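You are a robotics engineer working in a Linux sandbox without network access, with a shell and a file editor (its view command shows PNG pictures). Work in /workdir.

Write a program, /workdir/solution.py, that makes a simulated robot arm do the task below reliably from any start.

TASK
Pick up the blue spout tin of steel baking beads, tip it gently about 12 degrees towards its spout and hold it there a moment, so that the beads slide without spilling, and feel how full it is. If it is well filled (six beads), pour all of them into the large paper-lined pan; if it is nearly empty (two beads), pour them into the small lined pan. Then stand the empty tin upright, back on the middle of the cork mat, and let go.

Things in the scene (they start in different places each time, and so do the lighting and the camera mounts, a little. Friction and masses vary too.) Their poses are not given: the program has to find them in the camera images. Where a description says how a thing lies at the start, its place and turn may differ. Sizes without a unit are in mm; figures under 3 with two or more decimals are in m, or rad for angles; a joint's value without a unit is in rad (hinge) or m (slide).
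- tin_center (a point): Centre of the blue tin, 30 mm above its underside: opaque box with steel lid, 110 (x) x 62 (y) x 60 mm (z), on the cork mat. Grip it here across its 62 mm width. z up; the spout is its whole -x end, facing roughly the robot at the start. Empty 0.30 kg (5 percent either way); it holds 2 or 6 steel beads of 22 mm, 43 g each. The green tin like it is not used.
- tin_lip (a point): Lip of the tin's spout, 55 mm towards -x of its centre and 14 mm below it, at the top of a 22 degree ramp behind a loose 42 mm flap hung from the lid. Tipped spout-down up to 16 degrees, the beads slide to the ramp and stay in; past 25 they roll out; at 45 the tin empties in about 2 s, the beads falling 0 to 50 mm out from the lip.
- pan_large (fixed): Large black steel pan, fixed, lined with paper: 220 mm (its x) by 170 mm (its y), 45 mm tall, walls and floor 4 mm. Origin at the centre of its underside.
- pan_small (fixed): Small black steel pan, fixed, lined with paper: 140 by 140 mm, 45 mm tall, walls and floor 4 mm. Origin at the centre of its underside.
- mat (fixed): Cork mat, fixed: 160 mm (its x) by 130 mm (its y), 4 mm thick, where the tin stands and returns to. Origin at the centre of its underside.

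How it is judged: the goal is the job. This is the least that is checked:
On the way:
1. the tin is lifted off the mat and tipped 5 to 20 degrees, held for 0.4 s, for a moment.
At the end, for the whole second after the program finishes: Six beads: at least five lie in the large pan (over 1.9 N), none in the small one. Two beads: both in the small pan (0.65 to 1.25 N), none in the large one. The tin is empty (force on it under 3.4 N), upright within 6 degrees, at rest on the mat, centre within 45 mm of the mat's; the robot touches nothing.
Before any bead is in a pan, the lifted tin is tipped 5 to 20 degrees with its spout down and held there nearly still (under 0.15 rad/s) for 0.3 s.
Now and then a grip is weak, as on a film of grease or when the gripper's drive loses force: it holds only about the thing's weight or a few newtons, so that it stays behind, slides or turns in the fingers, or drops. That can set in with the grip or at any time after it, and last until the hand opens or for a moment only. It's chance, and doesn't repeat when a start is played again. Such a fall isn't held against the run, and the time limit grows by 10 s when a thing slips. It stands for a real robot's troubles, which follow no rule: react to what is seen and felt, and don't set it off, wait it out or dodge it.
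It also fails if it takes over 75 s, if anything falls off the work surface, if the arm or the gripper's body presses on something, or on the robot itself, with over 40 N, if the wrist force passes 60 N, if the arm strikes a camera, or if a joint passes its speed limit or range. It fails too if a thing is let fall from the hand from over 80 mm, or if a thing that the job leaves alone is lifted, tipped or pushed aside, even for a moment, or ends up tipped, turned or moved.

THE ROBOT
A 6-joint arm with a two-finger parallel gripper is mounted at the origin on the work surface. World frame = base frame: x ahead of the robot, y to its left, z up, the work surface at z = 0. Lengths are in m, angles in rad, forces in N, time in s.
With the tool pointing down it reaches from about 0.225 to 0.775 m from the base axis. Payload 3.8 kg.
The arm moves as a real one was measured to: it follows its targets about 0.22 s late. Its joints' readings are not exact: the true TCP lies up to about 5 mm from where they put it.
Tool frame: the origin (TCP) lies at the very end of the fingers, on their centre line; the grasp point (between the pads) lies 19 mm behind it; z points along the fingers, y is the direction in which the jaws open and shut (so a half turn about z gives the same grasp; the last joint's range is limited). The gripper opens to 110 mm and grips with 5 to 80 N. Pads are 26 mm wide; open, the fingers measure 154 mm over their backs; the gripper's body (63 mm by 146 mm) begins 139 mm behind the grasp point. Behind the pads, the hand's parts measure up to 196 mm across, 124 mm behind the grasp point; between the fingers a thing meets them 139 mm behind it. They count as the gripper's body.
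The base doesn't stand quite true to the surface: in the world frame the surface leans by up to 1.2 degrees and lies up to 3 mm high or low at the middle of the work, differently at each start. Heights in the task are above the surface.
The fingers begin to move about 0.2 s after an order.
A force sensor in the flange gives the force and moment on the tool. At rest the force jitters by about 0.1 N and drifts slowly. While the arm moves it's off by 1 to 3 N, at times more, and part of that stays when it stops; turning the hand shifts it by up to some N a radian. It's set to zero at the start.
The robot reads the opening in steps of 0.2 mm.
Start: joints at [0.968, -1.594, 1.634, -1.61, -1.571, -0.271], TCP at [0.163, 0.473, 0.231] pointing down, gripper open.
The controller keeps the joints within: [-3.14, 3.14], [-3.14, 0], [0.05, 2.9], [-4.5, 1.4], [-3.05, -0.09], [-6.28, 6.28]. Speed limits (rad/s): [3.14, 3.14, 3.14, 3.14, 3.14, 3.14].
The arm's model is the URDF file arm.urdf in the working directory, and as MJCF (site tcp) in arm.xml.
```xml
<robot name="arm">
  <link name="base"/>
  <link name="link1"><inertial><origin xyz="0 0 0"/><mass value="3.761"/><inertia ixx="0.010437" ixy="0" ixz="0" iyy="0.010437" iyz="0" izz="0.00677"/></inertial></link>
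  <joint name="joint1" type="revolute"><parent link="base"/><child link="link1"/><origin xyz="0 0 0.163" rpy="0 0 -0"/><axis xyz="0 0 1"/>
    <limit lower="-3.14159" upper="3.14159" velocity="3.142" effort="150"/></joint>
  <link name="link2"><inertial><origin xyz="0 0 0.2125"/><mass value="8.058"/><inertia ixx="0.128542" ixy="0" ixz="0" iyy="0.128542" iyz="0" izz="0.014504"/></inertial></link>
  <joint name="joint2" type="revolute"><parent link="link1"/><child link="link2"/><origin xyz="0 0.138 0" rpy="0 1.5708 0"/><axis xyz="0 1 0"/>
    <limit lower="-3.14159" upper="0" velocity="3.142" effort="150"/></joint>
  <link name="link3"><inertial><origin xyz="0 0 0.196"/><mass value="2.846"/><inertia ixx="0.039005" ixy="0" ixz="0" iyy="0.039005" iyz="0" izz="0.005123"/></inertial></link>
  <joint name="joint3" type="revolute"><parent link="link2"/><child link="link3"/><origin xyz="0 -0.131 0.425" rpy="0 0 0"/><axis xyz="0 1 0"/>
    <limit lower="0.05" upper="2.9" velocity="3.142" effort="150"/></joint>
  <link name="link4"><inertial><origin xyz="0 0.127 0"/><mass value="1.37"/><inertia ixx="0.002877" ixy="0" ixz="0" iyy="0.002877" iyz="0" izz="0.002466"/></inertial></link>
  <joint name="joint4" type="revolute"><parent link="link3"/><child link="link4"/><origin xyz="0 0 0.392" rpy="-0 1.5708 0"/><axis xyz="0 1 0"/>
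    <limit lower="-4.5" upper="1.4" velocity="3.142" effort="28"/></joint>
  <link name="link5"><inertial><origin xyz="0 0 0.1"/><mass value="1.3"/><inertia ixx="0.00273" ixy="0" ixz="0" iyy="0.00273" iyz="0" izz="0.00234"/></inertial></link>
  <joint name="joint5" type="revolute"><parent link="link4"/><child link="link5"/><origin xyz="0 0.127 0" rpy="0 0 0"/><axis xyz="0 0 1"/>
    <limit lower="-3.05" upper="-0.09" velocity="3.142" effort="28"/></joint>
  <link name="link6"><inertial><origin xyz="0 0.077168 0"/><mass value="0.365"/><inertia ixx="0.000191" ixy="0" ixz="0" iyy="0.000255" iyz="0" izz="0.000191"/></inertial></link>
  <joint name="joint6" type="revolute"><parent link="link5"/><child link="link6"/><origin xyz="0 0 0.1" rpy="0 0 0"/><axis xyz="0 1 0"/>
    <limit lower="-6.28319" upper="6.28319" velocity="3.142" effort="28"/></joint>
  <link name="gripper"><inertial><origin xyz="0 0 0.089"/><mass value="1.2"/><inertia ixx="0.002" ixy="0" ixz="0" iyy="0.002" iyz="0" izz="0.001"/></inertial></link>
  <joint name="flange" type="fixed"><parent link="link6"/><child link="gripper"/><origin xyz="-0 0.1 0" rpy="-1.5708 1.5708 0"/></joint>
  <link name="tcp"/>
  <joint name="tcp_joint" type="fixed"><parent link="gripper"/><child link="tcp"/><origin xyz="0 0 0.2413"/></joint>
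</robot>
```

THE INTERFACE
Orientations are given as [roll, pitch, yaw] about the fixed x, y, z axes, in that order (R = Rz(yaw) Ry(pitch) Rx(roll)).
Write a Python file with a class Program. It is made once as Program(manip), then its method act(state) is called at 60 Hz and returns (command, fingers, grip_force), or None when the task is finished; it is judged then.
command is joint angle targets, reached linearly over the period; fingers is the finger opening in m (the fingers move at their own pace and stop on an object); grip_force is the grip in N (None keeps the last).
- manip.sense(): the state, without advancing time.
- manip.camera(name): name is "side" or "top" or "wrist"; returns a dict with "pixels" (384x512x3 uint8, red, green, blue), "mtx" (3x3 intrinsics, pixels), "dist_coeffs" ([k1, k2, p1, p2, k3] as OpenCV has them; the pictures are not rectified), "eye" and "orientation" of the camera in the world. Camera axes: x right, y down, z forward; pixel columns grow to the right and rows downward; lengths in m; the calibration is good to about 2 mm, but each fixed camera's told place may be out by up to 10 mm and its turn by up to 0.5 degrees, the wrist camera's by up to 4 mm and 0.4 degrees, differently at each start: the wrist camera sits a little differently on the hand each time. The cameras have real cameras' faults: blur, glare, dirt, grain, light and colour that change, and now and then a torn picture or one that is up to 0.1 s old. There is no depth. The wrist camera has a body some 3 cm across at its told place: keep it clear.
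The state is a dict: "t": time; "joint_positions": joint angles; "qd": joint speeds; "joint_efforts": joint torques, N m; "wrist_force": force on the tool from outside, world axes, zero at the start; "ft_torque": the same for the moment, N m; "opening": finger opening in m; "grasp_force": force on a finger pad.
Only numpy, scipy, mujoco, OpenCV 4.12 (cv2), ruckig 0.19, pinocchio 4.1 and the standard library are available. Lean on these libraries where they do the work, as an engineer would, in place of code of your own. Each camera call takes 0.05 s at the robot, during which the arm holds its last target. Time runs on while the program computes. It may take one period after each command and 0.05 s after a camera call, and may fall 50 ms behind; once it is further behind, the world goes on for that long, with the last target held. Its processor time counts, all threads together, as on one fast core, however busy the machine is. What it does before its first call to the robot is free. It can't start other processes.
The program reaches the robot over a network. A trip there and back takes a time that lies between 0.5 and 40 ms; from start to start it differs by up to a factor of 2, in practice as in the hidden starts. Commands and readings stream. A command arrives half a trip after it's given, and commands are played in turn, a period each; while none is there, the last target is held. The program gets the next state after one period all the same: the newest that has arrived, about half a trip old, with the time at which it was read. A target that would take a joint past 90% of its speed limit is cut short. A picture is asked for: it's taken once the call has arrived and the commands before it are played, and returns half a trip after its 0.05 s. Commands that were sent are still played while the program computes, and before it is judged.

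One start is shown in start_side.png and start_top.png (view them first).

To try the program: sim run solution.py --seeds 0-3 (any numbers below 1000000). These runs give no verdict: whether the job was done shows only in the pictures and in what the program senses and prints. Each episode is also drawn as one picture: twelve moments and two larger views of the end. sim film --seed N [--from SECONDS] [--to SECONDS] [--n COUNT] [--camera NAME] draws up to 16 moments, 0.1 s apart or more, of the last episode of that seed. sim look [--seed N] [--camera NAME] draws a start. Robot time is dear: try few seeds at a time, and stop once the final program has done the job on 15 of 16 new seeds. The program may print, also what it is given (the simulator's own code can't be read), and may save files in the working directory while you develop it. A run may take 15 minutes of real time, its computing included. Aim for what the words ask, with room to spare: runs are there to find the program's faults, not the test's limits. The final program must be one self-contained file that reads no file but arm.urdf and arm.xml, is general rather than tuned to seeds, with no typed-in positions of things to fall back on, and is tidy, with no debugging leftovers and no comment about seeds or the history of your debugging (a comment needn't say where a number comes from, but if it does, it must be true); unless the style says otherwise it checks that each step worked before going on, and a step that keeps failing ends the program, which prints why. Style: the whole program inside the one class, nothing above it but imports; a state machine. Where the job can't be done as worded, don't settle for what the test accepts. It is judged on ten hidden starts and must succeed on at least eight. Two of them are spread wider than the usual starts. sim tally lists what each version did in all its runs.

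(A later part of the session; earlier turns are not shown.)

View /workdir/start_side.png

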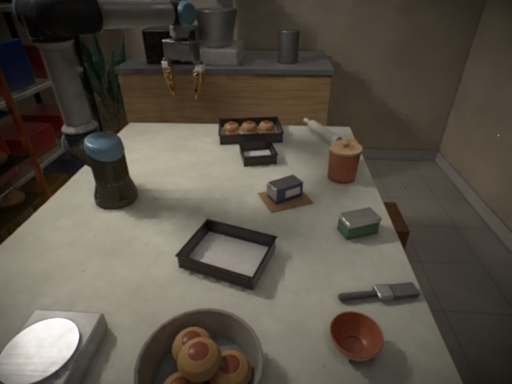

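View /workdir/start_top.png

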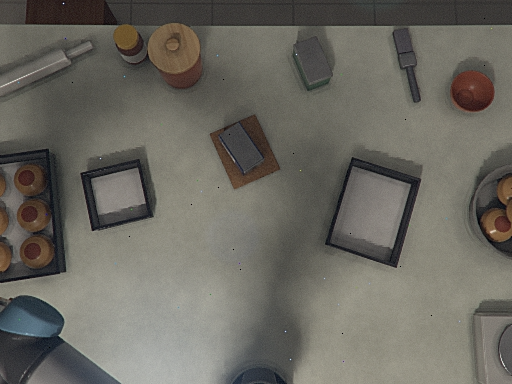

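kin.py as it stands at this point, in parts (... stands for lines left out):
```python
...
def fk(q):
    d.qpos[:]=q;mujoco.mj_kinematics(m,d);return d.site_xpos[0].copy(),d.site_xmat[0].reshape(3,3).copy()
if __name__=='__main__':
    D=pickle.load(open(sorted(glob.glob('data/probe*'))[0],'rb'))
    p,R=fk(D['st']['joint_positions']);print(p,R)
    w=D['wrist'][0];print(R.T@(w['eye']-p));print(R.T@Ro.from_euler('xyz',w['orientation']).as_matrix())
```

```bash
cd /workdir; cat > e4.py <<'E'
from edit import *
load()
method('fit_tin','''
    def fit_tin(self, views):
        """The tin's pose and its score: standing on the mat or, once handled, lying as it fell."""
        mat = self.places["mat"]
        near, yaw = (mat, 0.0) if self.tin is None else (self.tin, self.angles(self.tin)[0])
        standing = mat[2, 3] + self.TIN_HALF[2]
        rate = self.tin_scorer(views)

        def search(centre, spread):
            x, score = self.maximise(lambda x: rate(self.pose(x[:, :3], *x[:, 3:].T)),
                                     [*near[:2, 3], *centre], spread)
            return self.pose(x[:3], *x[3:]), score

        tin, score = search([standing, yaw], [0.08, 0.08, 0.010, np.pi / 2])
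        if self.tin is None or (self.off_mat(tin) < 0.05 and score > 0.45):
            tin[2, 3] = standing
        else:
            leaning = search([standing + 0.02, yaw, 0, 0], [0.11, 0.11, 0.03, 1.2, 1.2, 0.8])
            if leaning[1] > score + 0.04:
                tin, score = leaning
        # On its side it has nearly the same outline; only the colours tell.
        rolled = tin @ self.pose(np.zeros((3, 3)), 0, 0, [0, np.pi / 2, -np.pi / 2])
        return rolled[np.argmax(rate(rolled) + (0.15, 0, 0))], score
''')
rep('def tin_scorer(self, views, blur)','def tin_scorer(self, views)');rep('(0, 0), blur))','(0, 0), 4))')
method('maximise','''
    def maximise(score, centre, spread):
        """The best parameters within centre +- spread, and their score."""
        centre, spread = np.asarray(centre), np.asarray(spread)
        best = differential_evolution(
            lambda x: -score(x.T), np.c_[centre - spread, centre + spread],
            strategy="randtobest1bin", mutation=(0.3, 0.7), recombination=0.9, popsize=60,
            maxiter=100, tol=0.003, polish=False, vectorized=True, updating="deferred", rng=0)
        return best.x, -best.fun
''')
rep(', size=50)',')');rep(', size=40)',')');rep(', size=70)',')')
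rep('''        if self.poured and self.off_mat(tin) < 0.02 and tin[2, 2] > np.cos(0.1):
            self.say(f"the tin stands {1000 * self.off_mat(tin):.0f} mm from the middle of the mat")
            return "done"
''','''        if self.poured and self.is_home(tin):
            self.say("the tin stands on the middle of the mat")
            return "done"
''')
rep('if score < 0.33:','if score < self.TIN_SCORE:')
rep('''    TIN_WEIGHT, BEAD''','''    TIN_SCORE = 0.3  # least score of a believable fit
    TIN_WEIGHT, BEAD''')
rep('''self.FAST)
        return "find_tin"
''','''self.FAST)
        return "confirm" if self.poured and self.is_home(self.tin) else "find_tin"

    def confirm(self):
        """Check that the tin stayed where it was put."""
        view = yield from self.look_at(self.tin)
        tin, score = self.fit_tin([view])
        if score < self.TIN_SCORE or not self.is_home(tin):
            raise self.Trouble("the tin does not seem to stand where it was put", "find_tin")
        self.say(f"the tin stands {1000 * self.off_mat(tin):.0f} mm from the middle of the mat")
        return "done"
''')
rep('-> release -> find_tin -> done','-> release -> confirm -> done')
rep('''    def near_pan(''','''    def is_home(self, tin):
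        return self.off_mat(tin) < 0.02 and tin[2, 2] > np.cos(0.1)

    def underside(self, tin):
        """Height of the tin's lowest corner."""
        return tin[2, 3] - abs(tin[2, :3]) @ self.TIN_HALF

    def near_pan(''')
rep('''            lowest = tin[2, 3] - abs(tin[2, :3]) @ self.TIN_HALF
            yield from self.move_tin(self.raised(tin, height - lowest), pace)''','''            yield from self.move_tin(self.raised(tin, height - self.underside(tin)), pace)''')
rep('''        mat = spot = self.places["mat"]
        if self.poured or self.off_mat(self.held_tin()) > 0.05:
            yield from self.ferry(mat, self.STEADY if self.poured else self.GENTLE)
        else:
            spot = self.held_tin()
''','''        mat, spot = self.places["mat"], self.held_tin()
        if self.poured or self.off_mat(spot) > 0.05:
            spot = mat
            yield from self.ferry(spot, self.STEADY if self.poured else self.GENTLE)
        elif self.underside(spot) < mat[2, 3] + 0.010:
            return "release"  # it has slid back onto the mat by itself
''')
rep('''            over_pans = np.mean([self.near_pan(pose, 0.04) for pose in poses])
            return self.risk(poses) + 0.5 * over_pans + 0.4 * bow''','''            over_pans = sum(np.linalg.norm((b - a)[:3, 3])
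                            for a, b in zip(poses, poses[1:]) if self.near_pan(b, 0.04))
            return self.risk(poses) + over_pans + 0.4 * bow''')
rep('joints[2] - 2.4,','joints[2] - 2.5,')
rep('''            arrived = until is not None and until()
            if arrived or self.pushed > 2:
                self.command = np.array(self.sensed["joint_positions"])
                if arrived:
                    return True
                raise self.Trouble("the hand ran into something", "release")
''','''            if until is not None and until():
                self.halt()
                return True
            if self.pushed > 2:
                self.halt()
                yield from self.wait(0.4)
                self.halt()
                aloft = self.hold is not None and not (
                    self.state == "put_back" and self.off_mat(self.held_tin()) < 0.05)
                raise self.Trouble("the hand ran into something", "put_back" if aloft else "release")
''')
rep('''- 0.008:
            raise self.Trouble("the tin has dropped", "release")
''','''- 0.008:
            self.halt()
            raise self.Trouble("the tin has dropped", "release")

    def halt(self):
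        """Stop where the arm really is, and take the force felt there as usual."""
        self.command = np.array(self.sensed["joint_positions"])
        self.usual_force, self.pushed = np.array(self.sensed["wrist_force"]), 0
''')
rep('''        yield from self.wait(0.45)
        self.usual_force = np.array(self.sensed["wrist_force"])
''','''        yield from self.wait(0.45)
        self.halt()
''')
rep('''        for name in self.OUTLINES:
            self.places[name], score = self.search_table(self.top_view, name)
            if score < 0.4:''','''        self.places = {}
        for name in ("large pan", "small pan", "mat"):
            self.places[name], score = self.search_table(self.top_view, name)
            if score < 0.3:''')
rep('''        grid = self.project(view, np.stack(np.meshgrid(xs, ys, height, indexing="ij"), -1)[:, :, 0])
''','''        cells = np.stack(np.meshgrid(xs, ys, height, indexing="ij"), -1)[:, :, 0]
        grid = self.project(view, cells)
''')
rep('''        k, i, j = np.unravel''','''        for taken in self.places:
            scores[:, self.outside(taken, cells) < 0.04] = 0
        k, i, j = np.unravel''')
rep('self.pose((xs[i], ys[j], height), yaws[k])','self.pose(cells[i, j], yaws[k])')
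rep('if left < 0.5:','if left < 0.6:')
save()
E
python3 e4.py
for s in $(seq 72 199); do p=$(sim look --seed $s --camera top | awk '{print $2}'); mv $p looks/top_$s.png; done
cat > dry.py <<'E'
"""Offline: real top pictures, ideal arm, stubbed wrist vision."""
import pickle,glob,numpy as np,cv2,sys
from itertools import product
from multiprocessing import Pool
from solution import Program
from mont import mont
cam=pickle.load(open(sorted(glob.glob('data/probe*'))[0],'rb'))['top'][0]
def run(seed):
    rng=np.random.default_rng(seed);im=cv2.imread(f'looks/top_{seed%200}.png');n=(2,6)[seed%2]
    st=dict(t=0,joint_positions=np.array([0.968,-1.594,1.634,-1.61,-1.571,-0.271]),wrist_force=np.zeros(3),ft_torque=np.zeros(3),opening=.11,grasp_force=30)
    class M:
        def sense(s):return st
        def camera(s,k):st['t']+=.085;return dict(cam,pixels=im[...,::-1].copy())
    msgs=[];sc={}
    class P(Program):
        def say(s,t):msgs.append((s.state,t))
        def picture(s,k,c=1):return super().picture(k,c) if k=='top' else None
        def search_table(s,v,k):
            r=super().search_table(v,k);sc[k]=r[1]
            if seed>=200: r[0][0,3]=.52+(r[0][0,3]-.52)*1.4;r[0][1,3]*=1.12
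            return r
        def fit_outline(s,v,k):return s.places[k],1
        def fit_tin(s,v):return (s.places['mat']@s.pose((*rng.uniform(-.02,.02,2),.03),rng.uniform(-.4,.4)) if s.tin is None else s.tin),1
        def sight_lid(s):return np.eye(4)
        def measure_slip(s,v):return np.eye(4)
        def excess_moment(s,m,b):return (n if s.state=='feel' or s.held_tin()[2,2]>.9 else 0)-b
    p=P(M());Q=[];T=[];pics=im.copy();cl=1
    while True:
        r=p.act(st)
        if r is None:break
        st['t']+=1/60;st['joint_positions']=r[0];st['opening']=max(r[1],.0605);Q.append(r[0])
        st['wrist_force']=np.array([0,0,-(3.5+.42*n)*(p.hold is not None and p.held_tin()[2,3]>.035)])
        if p.hold is not None and len(Q)%10==0:
            px=p.project(p.top_view,p.apply(p.held_tin(),np.array(list(product((-1,1),repeat=3)))*p.TIN_HALF));cl=min(cl,p.sample(p.clearance,px[None]).min())
            cv2.polylines(pics,[cv2.convexHull(np.int32(px))],True,(0,0,255) if p.state=='pour' else (0,255,0))
    Q=np.array(Q)
    return seed,p.state,st['t'],Q.min(0),Q.max(0),abs(np.diff(Q,axis=0)).max()*60,cl,sc,msgs[-1],pics,{k:v[:2,3].round(2) for k,v in p.places.items()}
if __name__=='__main__':
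    np.set_printoptions(precision=2,suppress=True)
    R=Pool(4).map(run,range(400))
    for G in(R[:200],R[200:]):
        print('time',np.percentile([r[2] for r in G],[0,50,100]),'q',np.min([r[3] for r in G],0),np.max([r[4] for r in G],0),'qd',max(r[5] for r in G))
        for r in G:
            if r[1]!='done':print(r[0],r[8],r[10])
    G=R[:200]
    for k in G[0][7]:print(k,sorted((round(float(r[7][k]),2),r[0]) for r in G)[:5])
    W=sorted(G,key=lambda r:r[6])[:10];print([(r[0],round(float(r[6]),3)) for r in W])
    for k in G[0][7]:W+=sorted(G,key=lambda r:r[7][k])[:2]
    mont([r[9] for r in W],4,'m1.png')
E
OMP_NUM_THREADS=1 python3 dry.py
```

View /workdir/m1.png

```text
time [69.37 70.85 77.2 ] q [-1.49 -1.98  0.96 -2.44 -2.   -1.98] [ 0.97 -0.86  2.33 -1.38 -1.13  1.74] qd 2.0027995912557595
0 ('find_tin', 'giving up: too many tries') {'large pan': array([0.59, 0.03]), 'small pan': array([0.45, 0.41]), 'mat': array([ 0.6 , -0.27])}
1 ('find_tin', 'giving up: too many tries') {'large pan': array([0.57, 0.21]), 'small pan': array([0.53, 0.02]), 'mat': array([ 0.45, -0.16])}
2 ('find_tin', 'giving up: too many tries') {'large pan': array([ 0.45, -0.29]), 'small pan': array([0.52, 0.25]), 'mat': array([0.48, 0.06])}
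3 ('find_tin', 'giving up: too many tries') {'large pan': array([ 0.5 , -0.32]), 'small pan': array([0.47, 0.34]), 'mat': array([0.56, 0.02])}
4 ('find_tin', 'giving up: too many tries') {'large pan': array([ 0.46, -0.3 ]), 'small pan': array([0.45, 0.32]), 'mat': array([0.53, 0.02])}
5 ('find_tin', 'giving up: too many tries') {'large pan': array([0.57, 0.  ]), 'small pan': array([ 0.44, -0.27]), 'mat': array([0.44, 0.31])}
6 ('find_tin', 'giving up: too many tries') {'large pan': array([ 0.62, -0.01]), 'small pan': array([ 0.51, -0.34]), 'mat': array([0.48, 0.37])}
7 ('find_tin', 'giving up: too many tries') {'large pan': array([0.45, 0.09]), 'small pan': array([0.59, 0.32]), 'mat': array([ 0.63, -0.26])}
8 ('find_tin', 'giving up: too many tries') {'large pan': array([ 0.4 , -0.24]), 'small pan': array([ 0.49, -0.03]), 'mat': array([0.52, 0.31])}
9 ('find_tin', 'giving up: too many tries') {'large pan': array([ 0.53, -0.03]), 'small pan': array([0.47, 0.24]), 'mat': array([ 0.61, -0.23])}
10 ('find_tin', 'giving up: too many tries') {'large pan': array([0.48, 0.25]), 'small pan': array([ 0.51, -0.25]), 'mat': array([ 0.57, -0.01])}
11 ('find_tin', 'giving up: too many tries') {'large pan': array([ 0.45, -0.32]), 'small pan': array([ 0.47, -0.09]), 'mat': array([0.58, 0.4 ])}
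12 ('find_tin', 'giving up: too many tries') {'large pan': array([0.62, 0.14]), 'small pan': array([0.43, 0.4 ]), 'mat': array([ 0.55, -0.21])}
13 ('find_tin', 'giving up: too many tries') {'large pan': array([0.55, 0.1 ]), 'small pan': array([0.47, 0.3 ]), 'mat': array([ 0.64, -0.17])}
14 ('find_tin', 'giving up: too many tries') {'large pan': array([0.62, 0.37]), 'small pan': array([0.52, 0.  ]), 'mat': array([ 0.51, -0.25])}
15 ('find_tin', 'giving up: too many tries') {'large pan': array([ 0.65, -0.15]), 'small pan': array([0.52, 0.07]), 'mat': array([0.44, 0.26])}
16 ('find_tin', 'giving up: too many tries') {'large pan': array([0.39, 0.14]), 'small pan': array([0.42, 0.33]), 'mat': array([ 0.54, -0.38])}
17 ('find_tin', 'giving up: too many tries') {'large pan': array([ 0.54, -0.35]), 'small pan': array([ 0.56, -0.13]), 'mat': array([0.46, 0.16])}
18 ('find_tin', 'giving up: too many tries') {'large pan': array([ 0.45, -0.36]), 'small pan': array([ 0.57, -0.13]), 'mat': array([0.67, 0.28])}
19 ('find_tin', 'giving up: too many tries') {'large pan': array([0.49, 0.4 ]), 'small pan': array([0.49, 0.08]), 'mat': array([ 0.46, -0.23])}
20 ('find_tin', 'giving up: too many tries') {'large pan': array([ 0.56, -0.3 ]), 'small pan': array([0.49, 0.02]), 'mat': array([0.52, 0.32])}
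21 ('find_tin', 'giving up: too many tries') {'large pan': array([0.59, 0.14]), 'small pan': array([ 0.62, -0.2 ]), 'mat': array([0.44, 0.39])}
22 ('find_tin', 'giving up: too many tries') {'large pan': array([0.46, 0.04]), 'small pan': array([ 0.49, -0.2 ]), 'mat': array([0.41, 0.37])}
23 ('find_tin', 'giving up: too many tries') {'large pan': array([ 0.58, -0.36]), 'small pan': array([0.51, 0.2 ]), 'mat': array([0.61, 0.01])}
24 ('find_tin', 'giving up: too many tries') {'large pan': array([ 0.56, -0.27]), 'small pan': array([0.67, 0.19]), 'mat': array([ 0.51, -0.02])}
25 ('find_tin', 'giving up: too many tries') {'large pan': array([ 0.48, -0.08]), 'small pan': array([0.45, 0.22]), 'mat': array([ 0.4 , -0.34])}
26 ('find_tin', 'giving up: too many tries') {'large pan': array([0.53, 0.36]), 'small pan': array([0.51, 0.02]), 'mat': array([ 0.49, -0.34])}
27 ('find_tin', 'giving up: too many tries') {'large pan': array([ 0.44, -0.24]), 'small pan': array([0.69, 0.21]), 'mat': array([0.62, 0.02])}
28 ('find_tin', 'giving up: too many tries') {'large pan': array([0.47, 0.33]), 'small pan': array([0.48, 0.04]), 'mat': array([ 0.43, -0.24])}
29 ('find_tin', 'giving up: too many tries') {'large pan': array([ 0.51, -0.32]), 'small pan': array([0.43, 0.26]), 'mat': array([ 0.51, -0.07])}
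30 ('find_tin', 'giving up: too many tries') {'large pan': array([0.57, 0.04]), 'small pan': array([ 0.39, -0.24]), 'mat': array([0.53, 0.27])}
31 ('find_tin', 'giving up: too many tries') {'large pan': array([0.47, 0.05]), 'small pan': array([0.53, 0.38]), 'mat': array([ 0.61, -0.2 ])}
32 ('find_tin', 'giving up: too many tries') {'large pan': array([ 0.57, -0.34]), 'small pan': array([0.6 , 0.02]), 'mat': array([0.6 , 0.29])}
33 ('find_tin', 'giving up: too many tries') {'large pan': array([0.54, 0.04]), 'small pan': array([0.67, 0.27]), 'mat': array([ 0.54, -0.36])}
34 ('find_tin', 'giving up: too many tries') {'large pan': array([ 0.39, -0.23]), 'small pan': array([0.45, 0.05]), 'mat': array([0.5 , 0.29])}
35 ('find_tin', 'giving up: too many tries') {'large pan': array([ 0.51, -0.  ]), 'small pan': array([ 0.44, -0.29]), 'mat': array([0.49, 0.37])}
36 ('find_tin', 'giving up: too many tries') {'large pan': array([0.49, 0.24]), 'small pan': array([ 0.39, -0.26]), 'mat': array([ 0.49, -0.03])}
37 ('find_tin', 'giving up: too many tries') {'large pan': array([ 0.58, -0.25]), 'small pan': array([0.37, 0.23]), 'mat': array([ 0.54, -0.01])}
38 ('find_tin', 'giving up: too many tries') {'large pan': array([ 0.4 , -0.33]), 'small pan': array([ 0.44, -0.05]), 'mat': array([0.56, 0.21])}
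39 ('find_tin', 'giving up: too many tries') {'large pan': array([0.55, 0.4 ]), 'small pan': array([ 0.52, -0.26]), 'mat': array([0.58, 0.12])}
40 ('find_tin', 'giving up: too many tries') {'large pan': array([0.5 , 0.27]), 'small pan': array([ 0.58, -0.3 ]), 'mat': array([0.51, 0.05])}
41 ('find_tin', 'giving up: too many tries') {'large pan': array([0.47, 0.03]), 'small pan': array([ 0.51, -0.19]), 'mat': array([0.68, 0.3 ])}
42 ('find_tin', 'giving up: too many tries') {'large pan': array([ 0.47, -0.25]), 'small pan': array([0.39, 0.39]), 'mat': array([ 0.55, -0.05])}
43 ('find_tin', 'giving up: too many tries') {'large pan': array([0.48, 0.32]), 'small pan': array([ 0.58, -0.35]), 'mat': array([ 0.53, -0.01])}
44 ('find_tin', 'giving up: too many tries') {'large pan': array([0.47, 0.04]), 'small pan': array([ 0.37, -0.27]), 'mat': array([0.62, 0.32])}
45 ('find_tin', 'giving up: too many tries') {'large pan': array([0.63, 0.38]), 'small pan': array([ 0.6 , -0.36]), 'mat': array([0.55, 0.11])}
46 ('find_tin', 'giving up: too many tries') {'large pan': array([0.53, 0.25]), 'small pan': array([ 0.62, -0.37]), 'mat': array([0.63, 0.03])}
47 ('find_tin', 'giving up: too many tries') {'large pan': array([0.62, 0.34]), 'small pan': array([0.51, 0.09]), 'mat': array([ 0.59, -0.38])}
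48 ('find_tin', 'giving up: too many tries') {'large pan': array([ 0.39, -0.31]), 'small pan': array([ 0.61, -0.07]), 'mat': array([0.5 , 0.23])}
49 ('find_tin', 'giving up: too many tries') {'large pan': array([0.44, 0.26]), 'small pan': array([ 0.54, -0.2 ]), 'mat': array([0.56, 0.04])}
50 ('find_tin', 'giving up: too many tries') {'large pan': array([0.43, 0.38]), 'small pan': array([0.6, 0. ]), 'mat': array([ 0.47, -0.28])}
51 ('find_tin', 'giving up: too many tries') {'large pan': array([0.49, 0.2 ]), 'small pan': array([ 0.49, -0.04]), 'mat': array([ 0.34, -0.31])}
52 ('find_tin', 'giving up: too many tries') {'large pan': array([0.62, 0.26]), 'small pan': array([ 0.57, -0.02]), 'mat': array([ 0.58, -0.32])}
53 ('find_tin', 'giving up: too many tries') {'large pan': array([ 0.51, -0.17]), 'small pan': array([0.65, 0.09]), 'mat': array([0.53, 0.31])}
54 ('find_tin', 'giving up: too many tries') {'large pan': array([0.36, 0.35]), 'small pan': array([ 0.49, -0.21]), 'mat': array([0.68, 0.13])}
55 ('find_tin', 'giving up: too many tries') {'large pan': array([0.45, 0.04]), 'small pan': array([ 0.62, -0.18]), 'mat': array([0.64, 0.33])}
56 ('find_tin', 'giving up: too many tries') {'large pan': array([ 0.47, -0.  ]), 'small pan': array([0.5 , 0.32]), 'mat': array([ 0.52, -0.25])}
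57 ('find_tin', 'giving up: too many tries') {'large pan': array([ 0.59, -0.34]), 'small pan': array([ 0.58, -0.13]), 'mat': array([0.54, 0.29])}
58 ('find_tin', 'giving up: too many tries') {'large pan': array([ 0.48, -0.31]), 'small pan': array([0.51, 0.21]), 'mat': array([ 0.5 , -0.08])}
59 ('find_tin', 'giving up: too many tries') {'large pan': array([0.37, 0.39]), 'small pan': array([ 0.64, -0.27]), 'mat': array([0.48, 0.04])}
60 ('find_tin', 'giving up: too many tries') {'large pan': array([ 0.57, -0.38]), 'small pan': array([ 0.46, -0.07]), 'mat': array([0.54, 0.34])}
61 ('find_tin', 'giving up: too many tries') {'large pan': array([0.42, 0.14]), 'small pan': array([ 0.44, -0.16]), 'mat': array([0.43, 0.35])}
62 ('find_tin', 'giving up: too many tries') {'large pan': array([0.47, 0.02]), 'small pan': array([ 0.59, -0.26]), 'mat': array([0.47, 0.36])}
63 ('find_tin', 'giving up: too many tries') {'large pan': array([0.5 , 0.27]), 'small pan': array([ 0.47, -0.28]), 'mat': array([ 0.59, -0.05])}
64 ('find_tin', 'giving up: too many tries') {'large pan': array([0.47, 0.04]), 'small pan': array([0.57, 0.35]), 'mat': array([ 0.62, -0.21])}
65 ('find_tin', 'giving up: too many tries') {'large pan': array([ 0.45, -0.04]), 'small pan': array([ 0.48, -0.25]), 'mat': array([0.62, 0.32])}
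66 ('find_tin', 'giving up: too many tries') {'large pan': array([0.59, 0.36]), 'small pan': array([ 0.57, -0.37]), 'mat': array([0.6 , 0.03])}
67 ('find_tin', 'giving up: too many tries') {'large pan': array([0.64, 0.26]), 'small pan': array([0.41, 0.1 ]), 'mat': array([ 0.51, -0.38])}
68 ('find_tin', 'giving up: too many tries') {'large pan': array([0.45, 0.35]), 'small pan': array([ 0.52, -0.3 ]), 'mat': array([ 0.46, -0.11])}
69 ('find_tin', 'giving up: too many tries') {'large pan': array([ 0.46, -0.03]), 'small pan': array([ 0.53, -0.25]), 'mat': array([0.56, 0.25])}
70 ('find_tin', 'giving up: too many tries') {'large pan': array([0.61, 0.4 ]), 'small pan': array([ 0.61, -0.26]), 'mat': array([0.65, 0.03])}
71 ('find_tin', 'giving up: too many tries') {'large pan': array([ 0.38, -0.36]), 'small pan': array([ 0.63, -0.06]), 'mat': array([0.4 , 0.32])}
72 ('find_tin', 'giving up: too many tries') {'large pan': array([ 0.48, -0.38]), 'small pan': array([0.55, 0.19]), 'mat': array([ 0.46, -0.11])}
73 ('find_tin', 'giving up: too many tries') {'large pan': array([ 0.59, -0.08]), 'small pan': array([ 0.48, -0.33]), 'mat': array([0.59, 0.18])}
74 ('find_tin', 'giving up: too many tries') {'large pan': array([ 0.47, -0.29]), 'small pan': array([0.53, 0.08]), 'mat': array([0.56, 0.42])}
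75 ('find_tin', 'giving up: too many tries') {'large pan': array([0.48, 0.33]), 'small pan': array([ 0.44, -0.28]), 'mat': array([0.5 , 0.12])}
76 ('find_tin', 'giving up: too many tries') {'large pan': array([ 0.54, -0.01]), 'small pan': array([ 0.53, -0.27]), 'mat': array([0.39, 0.37])}
77 ('find_tin', 'giving up: too many tries') {'large pan': array([ 0.63, -0.2 ]), 'small pan': array([0.5 , 0.26]), 'mat': array([0.52, 0.06])}
78 ('find_tin', 'giving up: too many tries') {'large pan': array([0.47, 0.16]), 'small pan': array([0.66, 0.02]), 'mat': array([ 0.56, -0.15])}
79 ('find_tin', 'giving up: too many tries') {'large pan': array([0.56, 0.3 ]), 'small pan': array([ 0.52, -0.27]), 'mat': array([ 0.48, -0.02])}
80 ('find_tin', 'giving up: too many tries') {'large pan': array([0.51, 0.32]), 'small pan': array([0.67, 0.02]), 'mat': array([ 0.57, -0.42])}
81 ('find_tin', 'giving up: too many tries') {'large pan': array([ 0.47, -0.13]), 'small pan': array([0.53, 0.32]), 'mat': array([ 0.58, -0.4 ])}
82 ('find_tin', 'giving up: too many tries') {'large pan': array([ 0.66, -0.23]), 'small pan': array([0.52, 0.39]), 'mat': array([0.58, 0.05])}
83 ('find_tin', 'giving up: too many tries') {'large pan': array([0.52, 0.21]), 'small pan': array([ 0.49, -0.1 ]), 'mat': array([ 0.58, -0.31])}
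84 ('find_tin', 'giving up: too many tries') {'large pan': array([0.52, 0.27]), 'small pan': array([ 0.49, -0.26]), 'mat': array([ 0.61, -0.03])}
85 ('find_tin', 'giving up: too many tries') {'large pan': array([ 0.58, -0.34]), 'small pan': array([ 0.51, -0.03]), 'mat': array([0.39, 0.33])}
86 ('find_tin', 'giving up: too many tries') {'large pan': array([0.46, 0.34]), 'small pan': array([ 0.49, -0.36]), 'mat': array([ 0.6 , -0.08])}
87 ('find_tin', 'giving up: too many tries') {'large pan': array([ 0.61, -0.23]), 'small pan': array([0.46, 0.29]), 'mat': array([0.55, 0.03])}
88 ('find_tin', 'giving up: too many tries') {'large pan': array([0.51, 0.12]), 'small pan': array([0.64, 0.38]), 'mat': array([ 0.54, -0.14])}
89 ('find_tin', 'giving up: too many tries') {'large pan': array([ 0.58, -0.05]), 'small pan': array([0.48, 0.37]), 'mat': array([ 0.43, -0.21])}
90 ('find_tin', 'giving up: too many tries') {'large pan': array([0.53, 0.04]), 'small pan': array([ 0.44, -0.19]), 'mat': array([0.58, 0.32])}
91 ('find_tin', 'giving up: too many tries') {'large pan': array([ 0.56, -0.03]), 'small pan': array([ 0.41, -0.24]), 'mat': array([0.63, 0.23])}
92 ('find_tin', 'giving up: too many tries') {'large pan': array([ 0.57, -0.37]), 'small pan': array([0.53, 0.43]), 'mat': array([0.57, 0.02])}
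93 ('find_tin', 'giving up: too many tries') {'large pan': array([ 0.6 , -0.18]), 'small pan': array([0.52, 0.1 ]), 'mat': array([0.52, 0.34])}
94 ('find_tin', 'giving up: too many tries') {'large pan': array([ 0.52, -0.3 ]), 'small pan': array([ 0.46, -0.03]), 'mat': array([0.62, 0.36])}
95 ('find_tin', 'giving up: too many tries') {'large pan': array([ 0.5 , -0.34]), 'small pan': array([0.69, 0.03]), 'mat': array([0.44, 0.25])}
96 ('find_tin', 'giving up: too many tries') {'large pan': array([0.5 , 0.37]), 'small pan': array([ 0.61, -0.15]), 'mat': array([0.45, 0.09])}
97 ('find_tin', 'giving up: too many tries') {'large pan': array([ 0.53, -0.3 ]), 'small pan': array([0.52, 0.29]), 'mat': array([ 0.57, -0.07])}
98 ('find_tin', 'giving up: too many tries') {'large pan': array([ 0.5 , -0.18]), 'small pan': array([0.56, 0.01]), 'mat': array([0.64, 0.25])}
99 ('find_tin', 'giving up: too many tries') {'large pan': array([0.65, 0.32]), 'small pan': array([0.46, 0.13]), 'mat': array([ 0.5, -0.3])}
100 ('find_tin', 'giving up: too many tries') {'large pan': array([0.61, 0.11]), 'small pan': array([ 0.57, -0.32]), 'mat': array([0.54, 0.34])}
< truncated lines 103-304 >
... 0.39]), 'mat': array([ 0.49, -0.23])}
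302 ('find_tin', 'giving up: too many tries') {'large pan': array([0.6 , 0.43]), 'small pan': array([0.56, 0.02]), 'mat': array([ 0.57, -0.25])}
303 ('find_tin', 'giving up: too many tries') {'large pan': array([ 0.64, -0.01]), 'small pan': array([ 0.65, -0.29]), 'mat': array([0.53, 0.34])}
304 ('find_tin', 'giving up: too many tries') {'large pan': array([ 0.56, -0.39]), 'small pan': array([0.44, 0.15]), 'mat': array([0.65, 0.35])}
305 ('find_tin', 'giving up: too many tries') {'large pan': array([0.35, 0.36]), 'small pan': array([ 0.56, -0.37]), 'mat': array([ 0.46, -0.18])}
306 ('find_tin', 'giving up: too many tries') {'large pan': array([ 0.62, -0.08]), 'small pan': array([ 0.5 , -0.38]), 'mat': array([0.62, 0.23])}
307 ('find_tin', 'giving up: too many tries') {'large pan': array([0.47, 0.06]), 'small pan': array([0.4 , 0.41]), 'mat': array([ 0.65, -0.18])}
308 ('find_tin', 'giving up: too many tries') {'large pan': array([ 0.56, -0.06]), 'small pan': array([0.53, 0.22]), 'mat': array([ 0.6 , -0.31])}
309 ('find_tin', 'giving up: too many tries') {'large pan': array([0.4 , 0.02]), 'small pan': array([ 0.64, -0.24]), 'mat': array([0.46, 0.39])}
310 ('find_tin', 'giving up: too many tries') {'large pan': array([0.46, 0.02]), 'small pan': array([ 0.42, -0.36]), 'mat': array([0.58, 0.29])}
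311 ('find_tin', 'giving up: too many tries') {'large pan': array([ 0.5 , -0.12]), 'small pan': array([ 0.3 , -0.33]), 'mat': array([0.46, 0.29])}
312 ('find_tin', 'giving up: too many tries') {'large pan': array([ 0.46, -0.3 ]), 'small pan': array([0.52, 0.02]), 'mat': array([0.49, 0.25])}
313 ('find_tin', 'giving up: too many tries') {'large pan': array([0.56, 0.25]), 'small pan': array([0.42, 0.01]), 'mat': array([ 0.32, -0.28])}
314 ('find_tin', 'giving up: too many tries') {'large pan': array([0.46, 0.39]), 'small pan': array([ 0.44, -0.24]), 'mat': array([0.59, 0.01])}
315 ('find_tin', 'giving up: too many tries') {'large pan': array([0.52, 0.29]), 'small pan': array([0.44, 0.05]), 'mat': array([ 0.44, -0.24])}
316 ('find_tin', 'giving up: too many tries') {'large pan': array([0.56, 0.13]), 'small pan': array([0.57, 0.43]), 'mat': array([ 0.42, -0.17])}
317 ('find_tin', 'giving up: too many tries') {'large pan': array([ 0.45, -0.35]), 'small pan': array([0.49, 0.36]), 'mat': array([0.39, 0.13])}
318 ('find_tin', 'giving up: too many tries') {'large pan': array([ 0.76, -0.27]), 'small pan': array([0.44, 0.34]), 'mat': array([0.63, 0.06])}
319 ('find_tin', 'giving up: too many tries') {'large pan': array([0.58, 0.4 ]), 'small pan': array([ 0.66, -0.33]), 'mat': array([0.49, 0.15])}
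320 ('find_tin', 'giving up: too many tries') {'large pan': array([ 0.51, -0.34]), 'small pan': array([0.51, 0.22]), 'mat': array([ 0.51, -0.04])}
321 ('find_tin', 'giving up: too many tries') {'large pan': array([ 0.35, -0.38]), 'small pan': array([0.64, 0.31]), 'mat': array([0.56, 0.03])}
322 ('find_tin', 'giving up: too many tries') {'large pan': array([0.69, 0.08]), 'small pan': array([ 0.6, -0.3]), 'mat': array([0.55, 0.38])}
323 ('find_tin', 'giving up: too many tries') {'large pan': array([ 0.45, -0.4 ]), 'small pan': array([0.35, 0.44]), 'mat': array([ 0.67, -0.07])}
324 ('find_tin', 'giving up: too many tries') {'large pan': array([0.51, 0.27]), 'small pan': array([ 0.58, -0.43]), 'mat': array([ 0.48, -0.05])}
325 ('find_tin', 'giving up: too many tries') {'large pan': array([0.51, 0.38]), 'small pan': array([ 0.49, -0.38]), 'mat': array([ 0.52, -0.01])}
326 ('find_tin', 'giving up: too many tries') {'large pan': array([ 0.53, -0.32]), 'small pan': array([0.5 , 0.02]), 'mat': array([0.6 , 0.23])}
327 ('find_tin', 'giving up: too many tries') {'large pan': array([0.61, 0.11]), 'small pan': array([ 0.39, -0.36]), 'mat': array([0.33, 0.34])}
328 ('find_tin', 'giving up: too many tries') {'large pan': array([ 0.56, -0.09]), 'small pan': array([ 0.55, -0.41]), 'mat': array([0.54, 0.31])}
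329 ('find_tin', 'giving up: too many tries') {'large pan': array([0.56, 0.21]), 'small pan': array([ 0.37, -0.25]), 'mat': array([ 0.74, -0.14])}
330 ('find_tin', 'giving up: too many tries') {'large pan': array([ 0.53, -0.37]), 'small pan': array([ 0.44, -0.1 ]), 'mat': array([0.52, 0.2 ])}
331 ('find_tin', 'giving up: too many tries') {'large pan': array([ 0.56, -0.37]), 'small pan': array([ 0.43, -0.09]), 'mat': array([0.49, 0.2 ])}
332 ('find_tin', 'giving up: too many tries') {'large pan': array([ 0.48, -0.12]), 'small pan': array([ 0.58, -0.34]), 'mat': array([0.42, 0.26])}
333 ('find_tin', 'giving up: too many tries') {'large pan': array([0.51, 0.24]), 'small pan': array([ 0.55, -0.31]), 'mat': array([0.54, 0.03])}
334 ('find_tin', 'giving up: too many tries') {'large pan': array([ 0.51, -0.24]), 'small pan': array([0.38, 0.3 ]), 'mat': array([0.44, 0.05])}
335 ('find_tin', 'giving up: too many tries') {'large pan': array([0.43, 0.4 ]), 'small pan': array([ 0.7 , -0.04]), 'mat': array([ 0.5 , -0.25])}
336 ('find_tin', 'giving up: too many tries') {'large pan': array([0.7 , 0.41]), 'small pan': array([ 0.38, -0.3 ]), 'mat': array([0.55, 0.06])}
337 ('find_tin', 'giving up: too many tries') {'large pan': array([ 0.48, -0.44]), 'small pan': array([ 0.47, -0.02]), 'mat': array([0.47, 0.3 ])}
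338 ('find_tin', 'giving up: too many tries') {'large pan': array([0.63, 0.28]), 'small pan': array([0.54, 0.02]), 'mat': array([ 0.52, -0.18])}
339 ('find_tin', 'giving up: too many tries') {'large pan': array([ 0.55, -0.4 ]), 'small pan': array([0.48, 0.41]), 'mat': array([0.68, 0.14])}
340 ('find_tin', 'giving up: too many tries') {'large pan': array([ 0.56, -0.26]), 'small pan': array([0.46, 0.03]), 'mat': array([0.7 , 0.42])}
341 ('find_tin', 'giving up: too many tries') {'large pan': array([0.58, 0.29]), 'small pan': array([ 0.58, -0.37]), 'mat': array([ 0.54, -0.07])}
342 ('find_tin', 'giving up: too many tries') {'large pan': array([ 0.5 , -0.31]), 'small pan': array([ 0.5 , -0.02]), 'mat': array([0.77, 0.27])}
343 ('find_tin', 'giving up: too many tries') {'large pan': array([0.68, 0.31]), 'small pan': array([ 0.5 , -0.04]), 'mat': array([ 0.42, -0.44])}
344 ('find_tin', 'giving up: too many tries') {'large pan': array([0.53, 0.37]), 'small pan': array([0.46, 0.02]), 'mat': array([ 0.51, -0.25])}
345 ('find_tin', 'giving up: too many tries') {'large pan': array([0.62, 0.32]), 'small pan': array([ 0.35, -0.32]), 'mat': array([ 0.51, -0.02])}
346 ('find_tin', 'giving up: too many tries') {'large pan': array([0.59, 0.36]), 'small pan': array([0.43, 0.04]), 'mat': array([ 0.6 , -0.16])}
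347 ('find_tin', 'giving up: too many tries') {'large pan': array([ 0.56, -0.27]), 'small pan': array([ 0.52, -0.01]), 'mat': array([0.46, 0.32])}
348 ('find_tin', 'giving up: too many tries') {'large pan': array([0.38, 0.3 ]), 'small pan': array([0.44, 0.06]), 'mat': array([ 0.41, -0.34])}
349 ('find_tin', 'giving up: too many tries') {'large pan': array([0.5 , 0.27]), 'small pan': array([ 0.43, -0.29]), 'mat': array([0.55, 0.01])}
350 ('find_tin', 'giving up: too many tries') {'large pan': array([ 0.59, -0.02]), 'small pan': array([ 0.55, -0.35]), 'mat': array([0.63, 0.27])}
351 ('find_tin', 'giving up: too many tries') {'large pan': array([0.42, 0.09]), 'small pan': array([0.45, 0.41]), 'mat': array([ 0.35, -0.24])}
352 ('find_tin', 'giving up: too many tries') {'large pan': array([ 0.56, -0.29]), 'small pan': array([0.63, 0.04]), 'mat': array([0.56, 0.34])}
353 ('find_tin', 'giving up: too many tries') {'large pan': array([ 0.67, -0.3 ]), 'small pan': array([0.41, 0.44]), 'mat': array([0.74, 0.01])}
354 ('find_tin', 'giving up: too many tries') {'large pan': array([0.49, 0.05]), 'small pan': array([0.56, 0.39]), 'mat': array([ 0.37, -0.37])}
355 ('find_tin', 'giving up: too many tries') {'large pan': array([0.43, 0.01]), 'small pan': array([ 0.37, -0.32]), 'mat': array([0.3 , 0.33])}
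356 ('find_tin', 'giving up: too many tries') {'large pan': array([0.31, 0.25]), 'small pan': array([ 0.41, -0.03]), 'mat': array([ 0.47, -0.3 ])}
357 ('find_tin', 'giving up: too many tries') {'large pan': array([ 0.67, -0.04]), 'small pan': array([0.53, 0.25]), 'mat': array([ 0.39, -0.16])}
358 ('find_tin', 'giving up: too many tries') {'large pan': array([0.68, 0.34]), 'small pan': array([ 0.61, -0.29]), 'mat': array([0.46, 0.05])}
359 ('find_tin', 'giving up: too many tries') {'large pan': array([ 0.52, -0.02]), 'small pan': array([0.67, 0.19]), 'mat': array([ 0.46, -0.41])}
360 ('find_tin', 'giving up: too many tries') {'large pan': array([ 0.51, -0.26]), 'small pan': array([ 0.39, -0.01]), 'mat': array([0.63, 0.29])}
361 ('find_tin', 'giving up: too many tries') {'large pan': array([ 0.58, -0.04]), 'small pan': array([0.53, 0.33]), 'mat': array([ 0.43, -0.26])}
362 ('find_tin', 'giving up: too many tries') {'large pan': array([0.58, 0.24]), 'small pan': array([ 0.64, -0.13]), 'mat': array([ 0.42, -0.36])}
363 ('find_tin', 'giving up: too many tries') {'large pan': array([0.44, 0.2 ]), 'small pan': array([ 0.54, -0.11]), 'mat': array([ 0.51, -0.36])}
364 ('find_tin', 'giving up: too many tries') {'large pan': array([ 0.39, -0.39]), 'small pan': array([0.43, 0.31]), 'mat': array([ 0.45, -0.08])}
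365 ('find_tin', 'giving up: too many tries') {'large pan': array([0.71, 0.31]), 'small pan': array([ 0.42, -0.35]), 'mat': array([ 0.58, -0.07])}
366 ('find_tin', 'giving up: too many tries') {'large pan': array([0.46, 0.02]), 'small pan': array([ 0.56, -0.34]), 'mat': array([0.48, 0.25])}
367 ('find_tin', 'giving up: too many tries') {'large pan': array([0.72, 0.08]), 'small pan': array([0.42, 0.27]), 'mat': array([ 0.5, -0.3])}
368 ('find_tin', 'giving up: too many tries') {'large pan': array([ 0.65, -0.03]), 'small pan': array([ 0.42, -0.32]), 'mat': array([0.56, 0.21])}
369 ('find_tin', 'giving up: too many tries') {'large pan': array([ 0.67, -0.02]), 'small pan': array([0.48, 0.29]), 'mat': array([ 0.56, -0.31])}
370 ('find_tin', 'giving up: too many tries') {'large pan': array([ 0.59, -0.38]), 'small pan': array([ 0.48, -0.04]), 'mat': array([0.51, 0.24])}
371 ('find_tin', 'giving up: too many tries') {'large pan': array([0.44, 0.24]), 'small pan': array([ 0.49, -0.01]), 'mat': array([ 0.52, -0.26])}
372 ('find_tin', 'giving up: too many tries') {'large pan': array([ 0.47, -0.2 ]), 'small pan': array([0.57, 0.07]), 'mat': array([0.59, 0.39])}
373 ('find_tin', 'giving up: too many tries') {'large pan': array([0.39, 0.34]), 'small pan': array([ 0.43, -0.3 ]), 'mat': array([0.67, 0.09])}
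374 ('find_tin', 'giving up: too many tries') {'large pan': array([ 0.62, -0.1 ]), 'small pan': array([ 0.64, -0.4 ]), 'mat': array([0.25, 0.35])}
375 ('find_tin', 'giving up: too many tries') {'large pan': array([ 0.45, -0.41]), 'small pan': array([ 0.44, -0.06]), 'mat': array([0.56, 0.2 ])}
376 ('find_tin', 'giving up: too many tries') {'large pan': array([ 0.57, -0.06]), 'small pan': array([ 0.35, -0.4 ]), 'mat': array([0.61, 0.31])}
377 ('find_tin', 'giving up: too many tries') {'large pan': array([0.44, 0.36]), 'small pan': array([ 0.44, -0.27]), 'mat': array([0.53, 0.06])}
378 ('find_tin', 'giving up: too many tries') {'large pan': array([0.35, 0.22]), 'small pan': array([ 0.53, -0.01]), 'mat': array([ 0.53, -0.21])}
379 ('find_tin', 'giving up: too many tries') {'large pan': array([0.46, 0.44]), 'small pan': array([0.36, 0.11]), 'mat': array([ 0.66, -0.3 ])}
380 ('find_tin', 'giving up: too many tries') {'large pan': array([0.41, 0.12]), 'small pan': array([0.3 , 0.44]), 'mat': array([ 0.56, -0.23])}
381 ('find_tin', 'giving up: too many tries') {'large pan': array([0.55, 0.06]), 'small pan': array([ 0.43, -0.26]), 'mat': array([0.61, 0.38])}
382 ('find_tin', 'giving up: too many tries') {'large pan': array([ 0.55, -0.35]), 'small pan': array([0.6 , 0.02]), 'mat': array([0.64, 0.35])}
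383 ('find_tin', 'giving up: too many tries') {'large pan': array([ 0.63, -0.11]), 'small pan': array([ 0.42, -0.31]), 'mat': array([0.41, 0.36])}
384 ('find_tin', 'giving up: too many tries') {'large pan': array([0.53, 0.45]), 'small pan': array([ 0.36, -0.38]), 'mat': array([0.54, 0.1 ])}
385 ('find_tin', 'giving up: too many tries') {'large pan': array([ 0.51, -0.3 ]), 'small pan': array([ 0.65, -0.07]), 'mat': array([0.66, 0.25])}
386 ('find_tin', 'giving up: too many tries') {'large pan': array([0.42, 0.41]), 'small pan': array([ 0.68, -0.21]), 'mat': array([0.56, 0.06])}
387 ('find_tin', 'giving up: too many tries') {'large pan': array([ 0.53, -0.43]), 'small pan': array([0.69, 0.3 ]), 'mat': array([ 0.65, -0.07])}
388 ('find_tin', 'giving up: too many tries') {'large pan': array([ 0.37, -0.29]), 'small pan': array([ 0.52, -0.04]), 'mat': array([0.55, 0.24])}
389 ('find_tin', 'giving up: too many tries') {'large pan': array([0.63, 0.33]), 'small pan': array([ 0.61, -0.38]), 'mat': array([ 0.63, -0.09])}
390 ('find_tin', 'giving up: too many tries') {'large pan': array([ 0.37, -0.27]), 'small pan': array([0.5 , 0.45]), 'mat': array([0.63, 0.1 ])}
391 ('find_tin', 'giving up: too many tries') {'large pan': array([ 0.51, -0.27]), 'small pan': array([ 0.46, -0.06]), 'mat': array([0.51, 0.31])}
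392 ('find_tin', 'giving up: too many tries') {'large pan': array([0.37, 0.03]), 'small pan': array([0.44, 0.25]), 'mat': array([ 0.53, -0.21])}
393 ('find_tin', 'giving up: too many tries') {'large pan': array([0.62, 0.4 ]), 'small pan': array([ 0.51, -0.32]), 'mat': array([ 0.52, -0.11])}
394 ('find_tin', 'giving up: too many tries') {'large pan': array([ 0.55, -0.36]), 'small pan': array([ 0.61, -0.02]), 'mat': array([0.4 , 0.21])}
395 ('find_tin', 'giving up: too many tries') {'large pan': array([0.38, 0.21]), 'small pan': array([ 0.55, -0.35]), 'mat': array([ 0.58, -0.06])}
396 ('find_tin', 'giving up: too many tries') {'large pan': array([0.51, 0.37]), 'small pan': array([0.54, 0.02]), 'mat': array([ 0.51, -0.22])}
397 ('find_tin', 'giving up: too many tries') {'large pan': array([0.38, 0.31]), 'small pan': array([0.46, 0.06]), 'mat': array([ 0.64, -0.26])}
398 ('find_tin', 'giving up: too many tries') {'large pan': array([ 0.56, -0.3 ]), 'small pan': array([0.42, 0.04]), 'mat': array([0.73, 0.35])}
399 ('find_tin', 'giving up: too many tries') {'large pan': array([0.64, 0.39]), 'small pan': array([ 0.5 , -0.37]), 'mat': array([0.59, 0.02])}
large pan [(0.32, 125), (0.51, 177), (0.53, 186), (0.56, 133), (0.56, 146)]
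small pan [(0.48, 193), (0.5, 156), (0.56, 144), (0.59, 151), (0.6, 115)]
mat [(0.72, 18), (0.77, 65), (0.77, 139), (0.78, 88), (0.78, 190)]
[(41, 0.0), (76, 0.014), (129, 0.015), (80, 0.018), (146, 0.021), (66, 0.022), (47, 0.026), (22, 0.027), (54, 0.027), (198, 0.028)]
/workdir/solution.py:218: RuntimeWarning: invalid value encountered in scalar divide
  counts.append(2 + 4 * over_two / (over_two - over_six))
/workdir/solution.py:218: RuntimeWarning: invalid value encountered in scalar divide
  counts.append(2 + 4 * over_two / (over_two - over_six))
/workdir/solution.py:218: RuntimeWarning: invalid value encountered in scalar divide
  counts.append(2 + 4 * over_two / (over_two - over_six))
/workdir/solution.py:218: RuntimeWarning: invalid value encountered in scalar divide
  counts.append(2 + 4 * over_two / (over_two - over_six))
```

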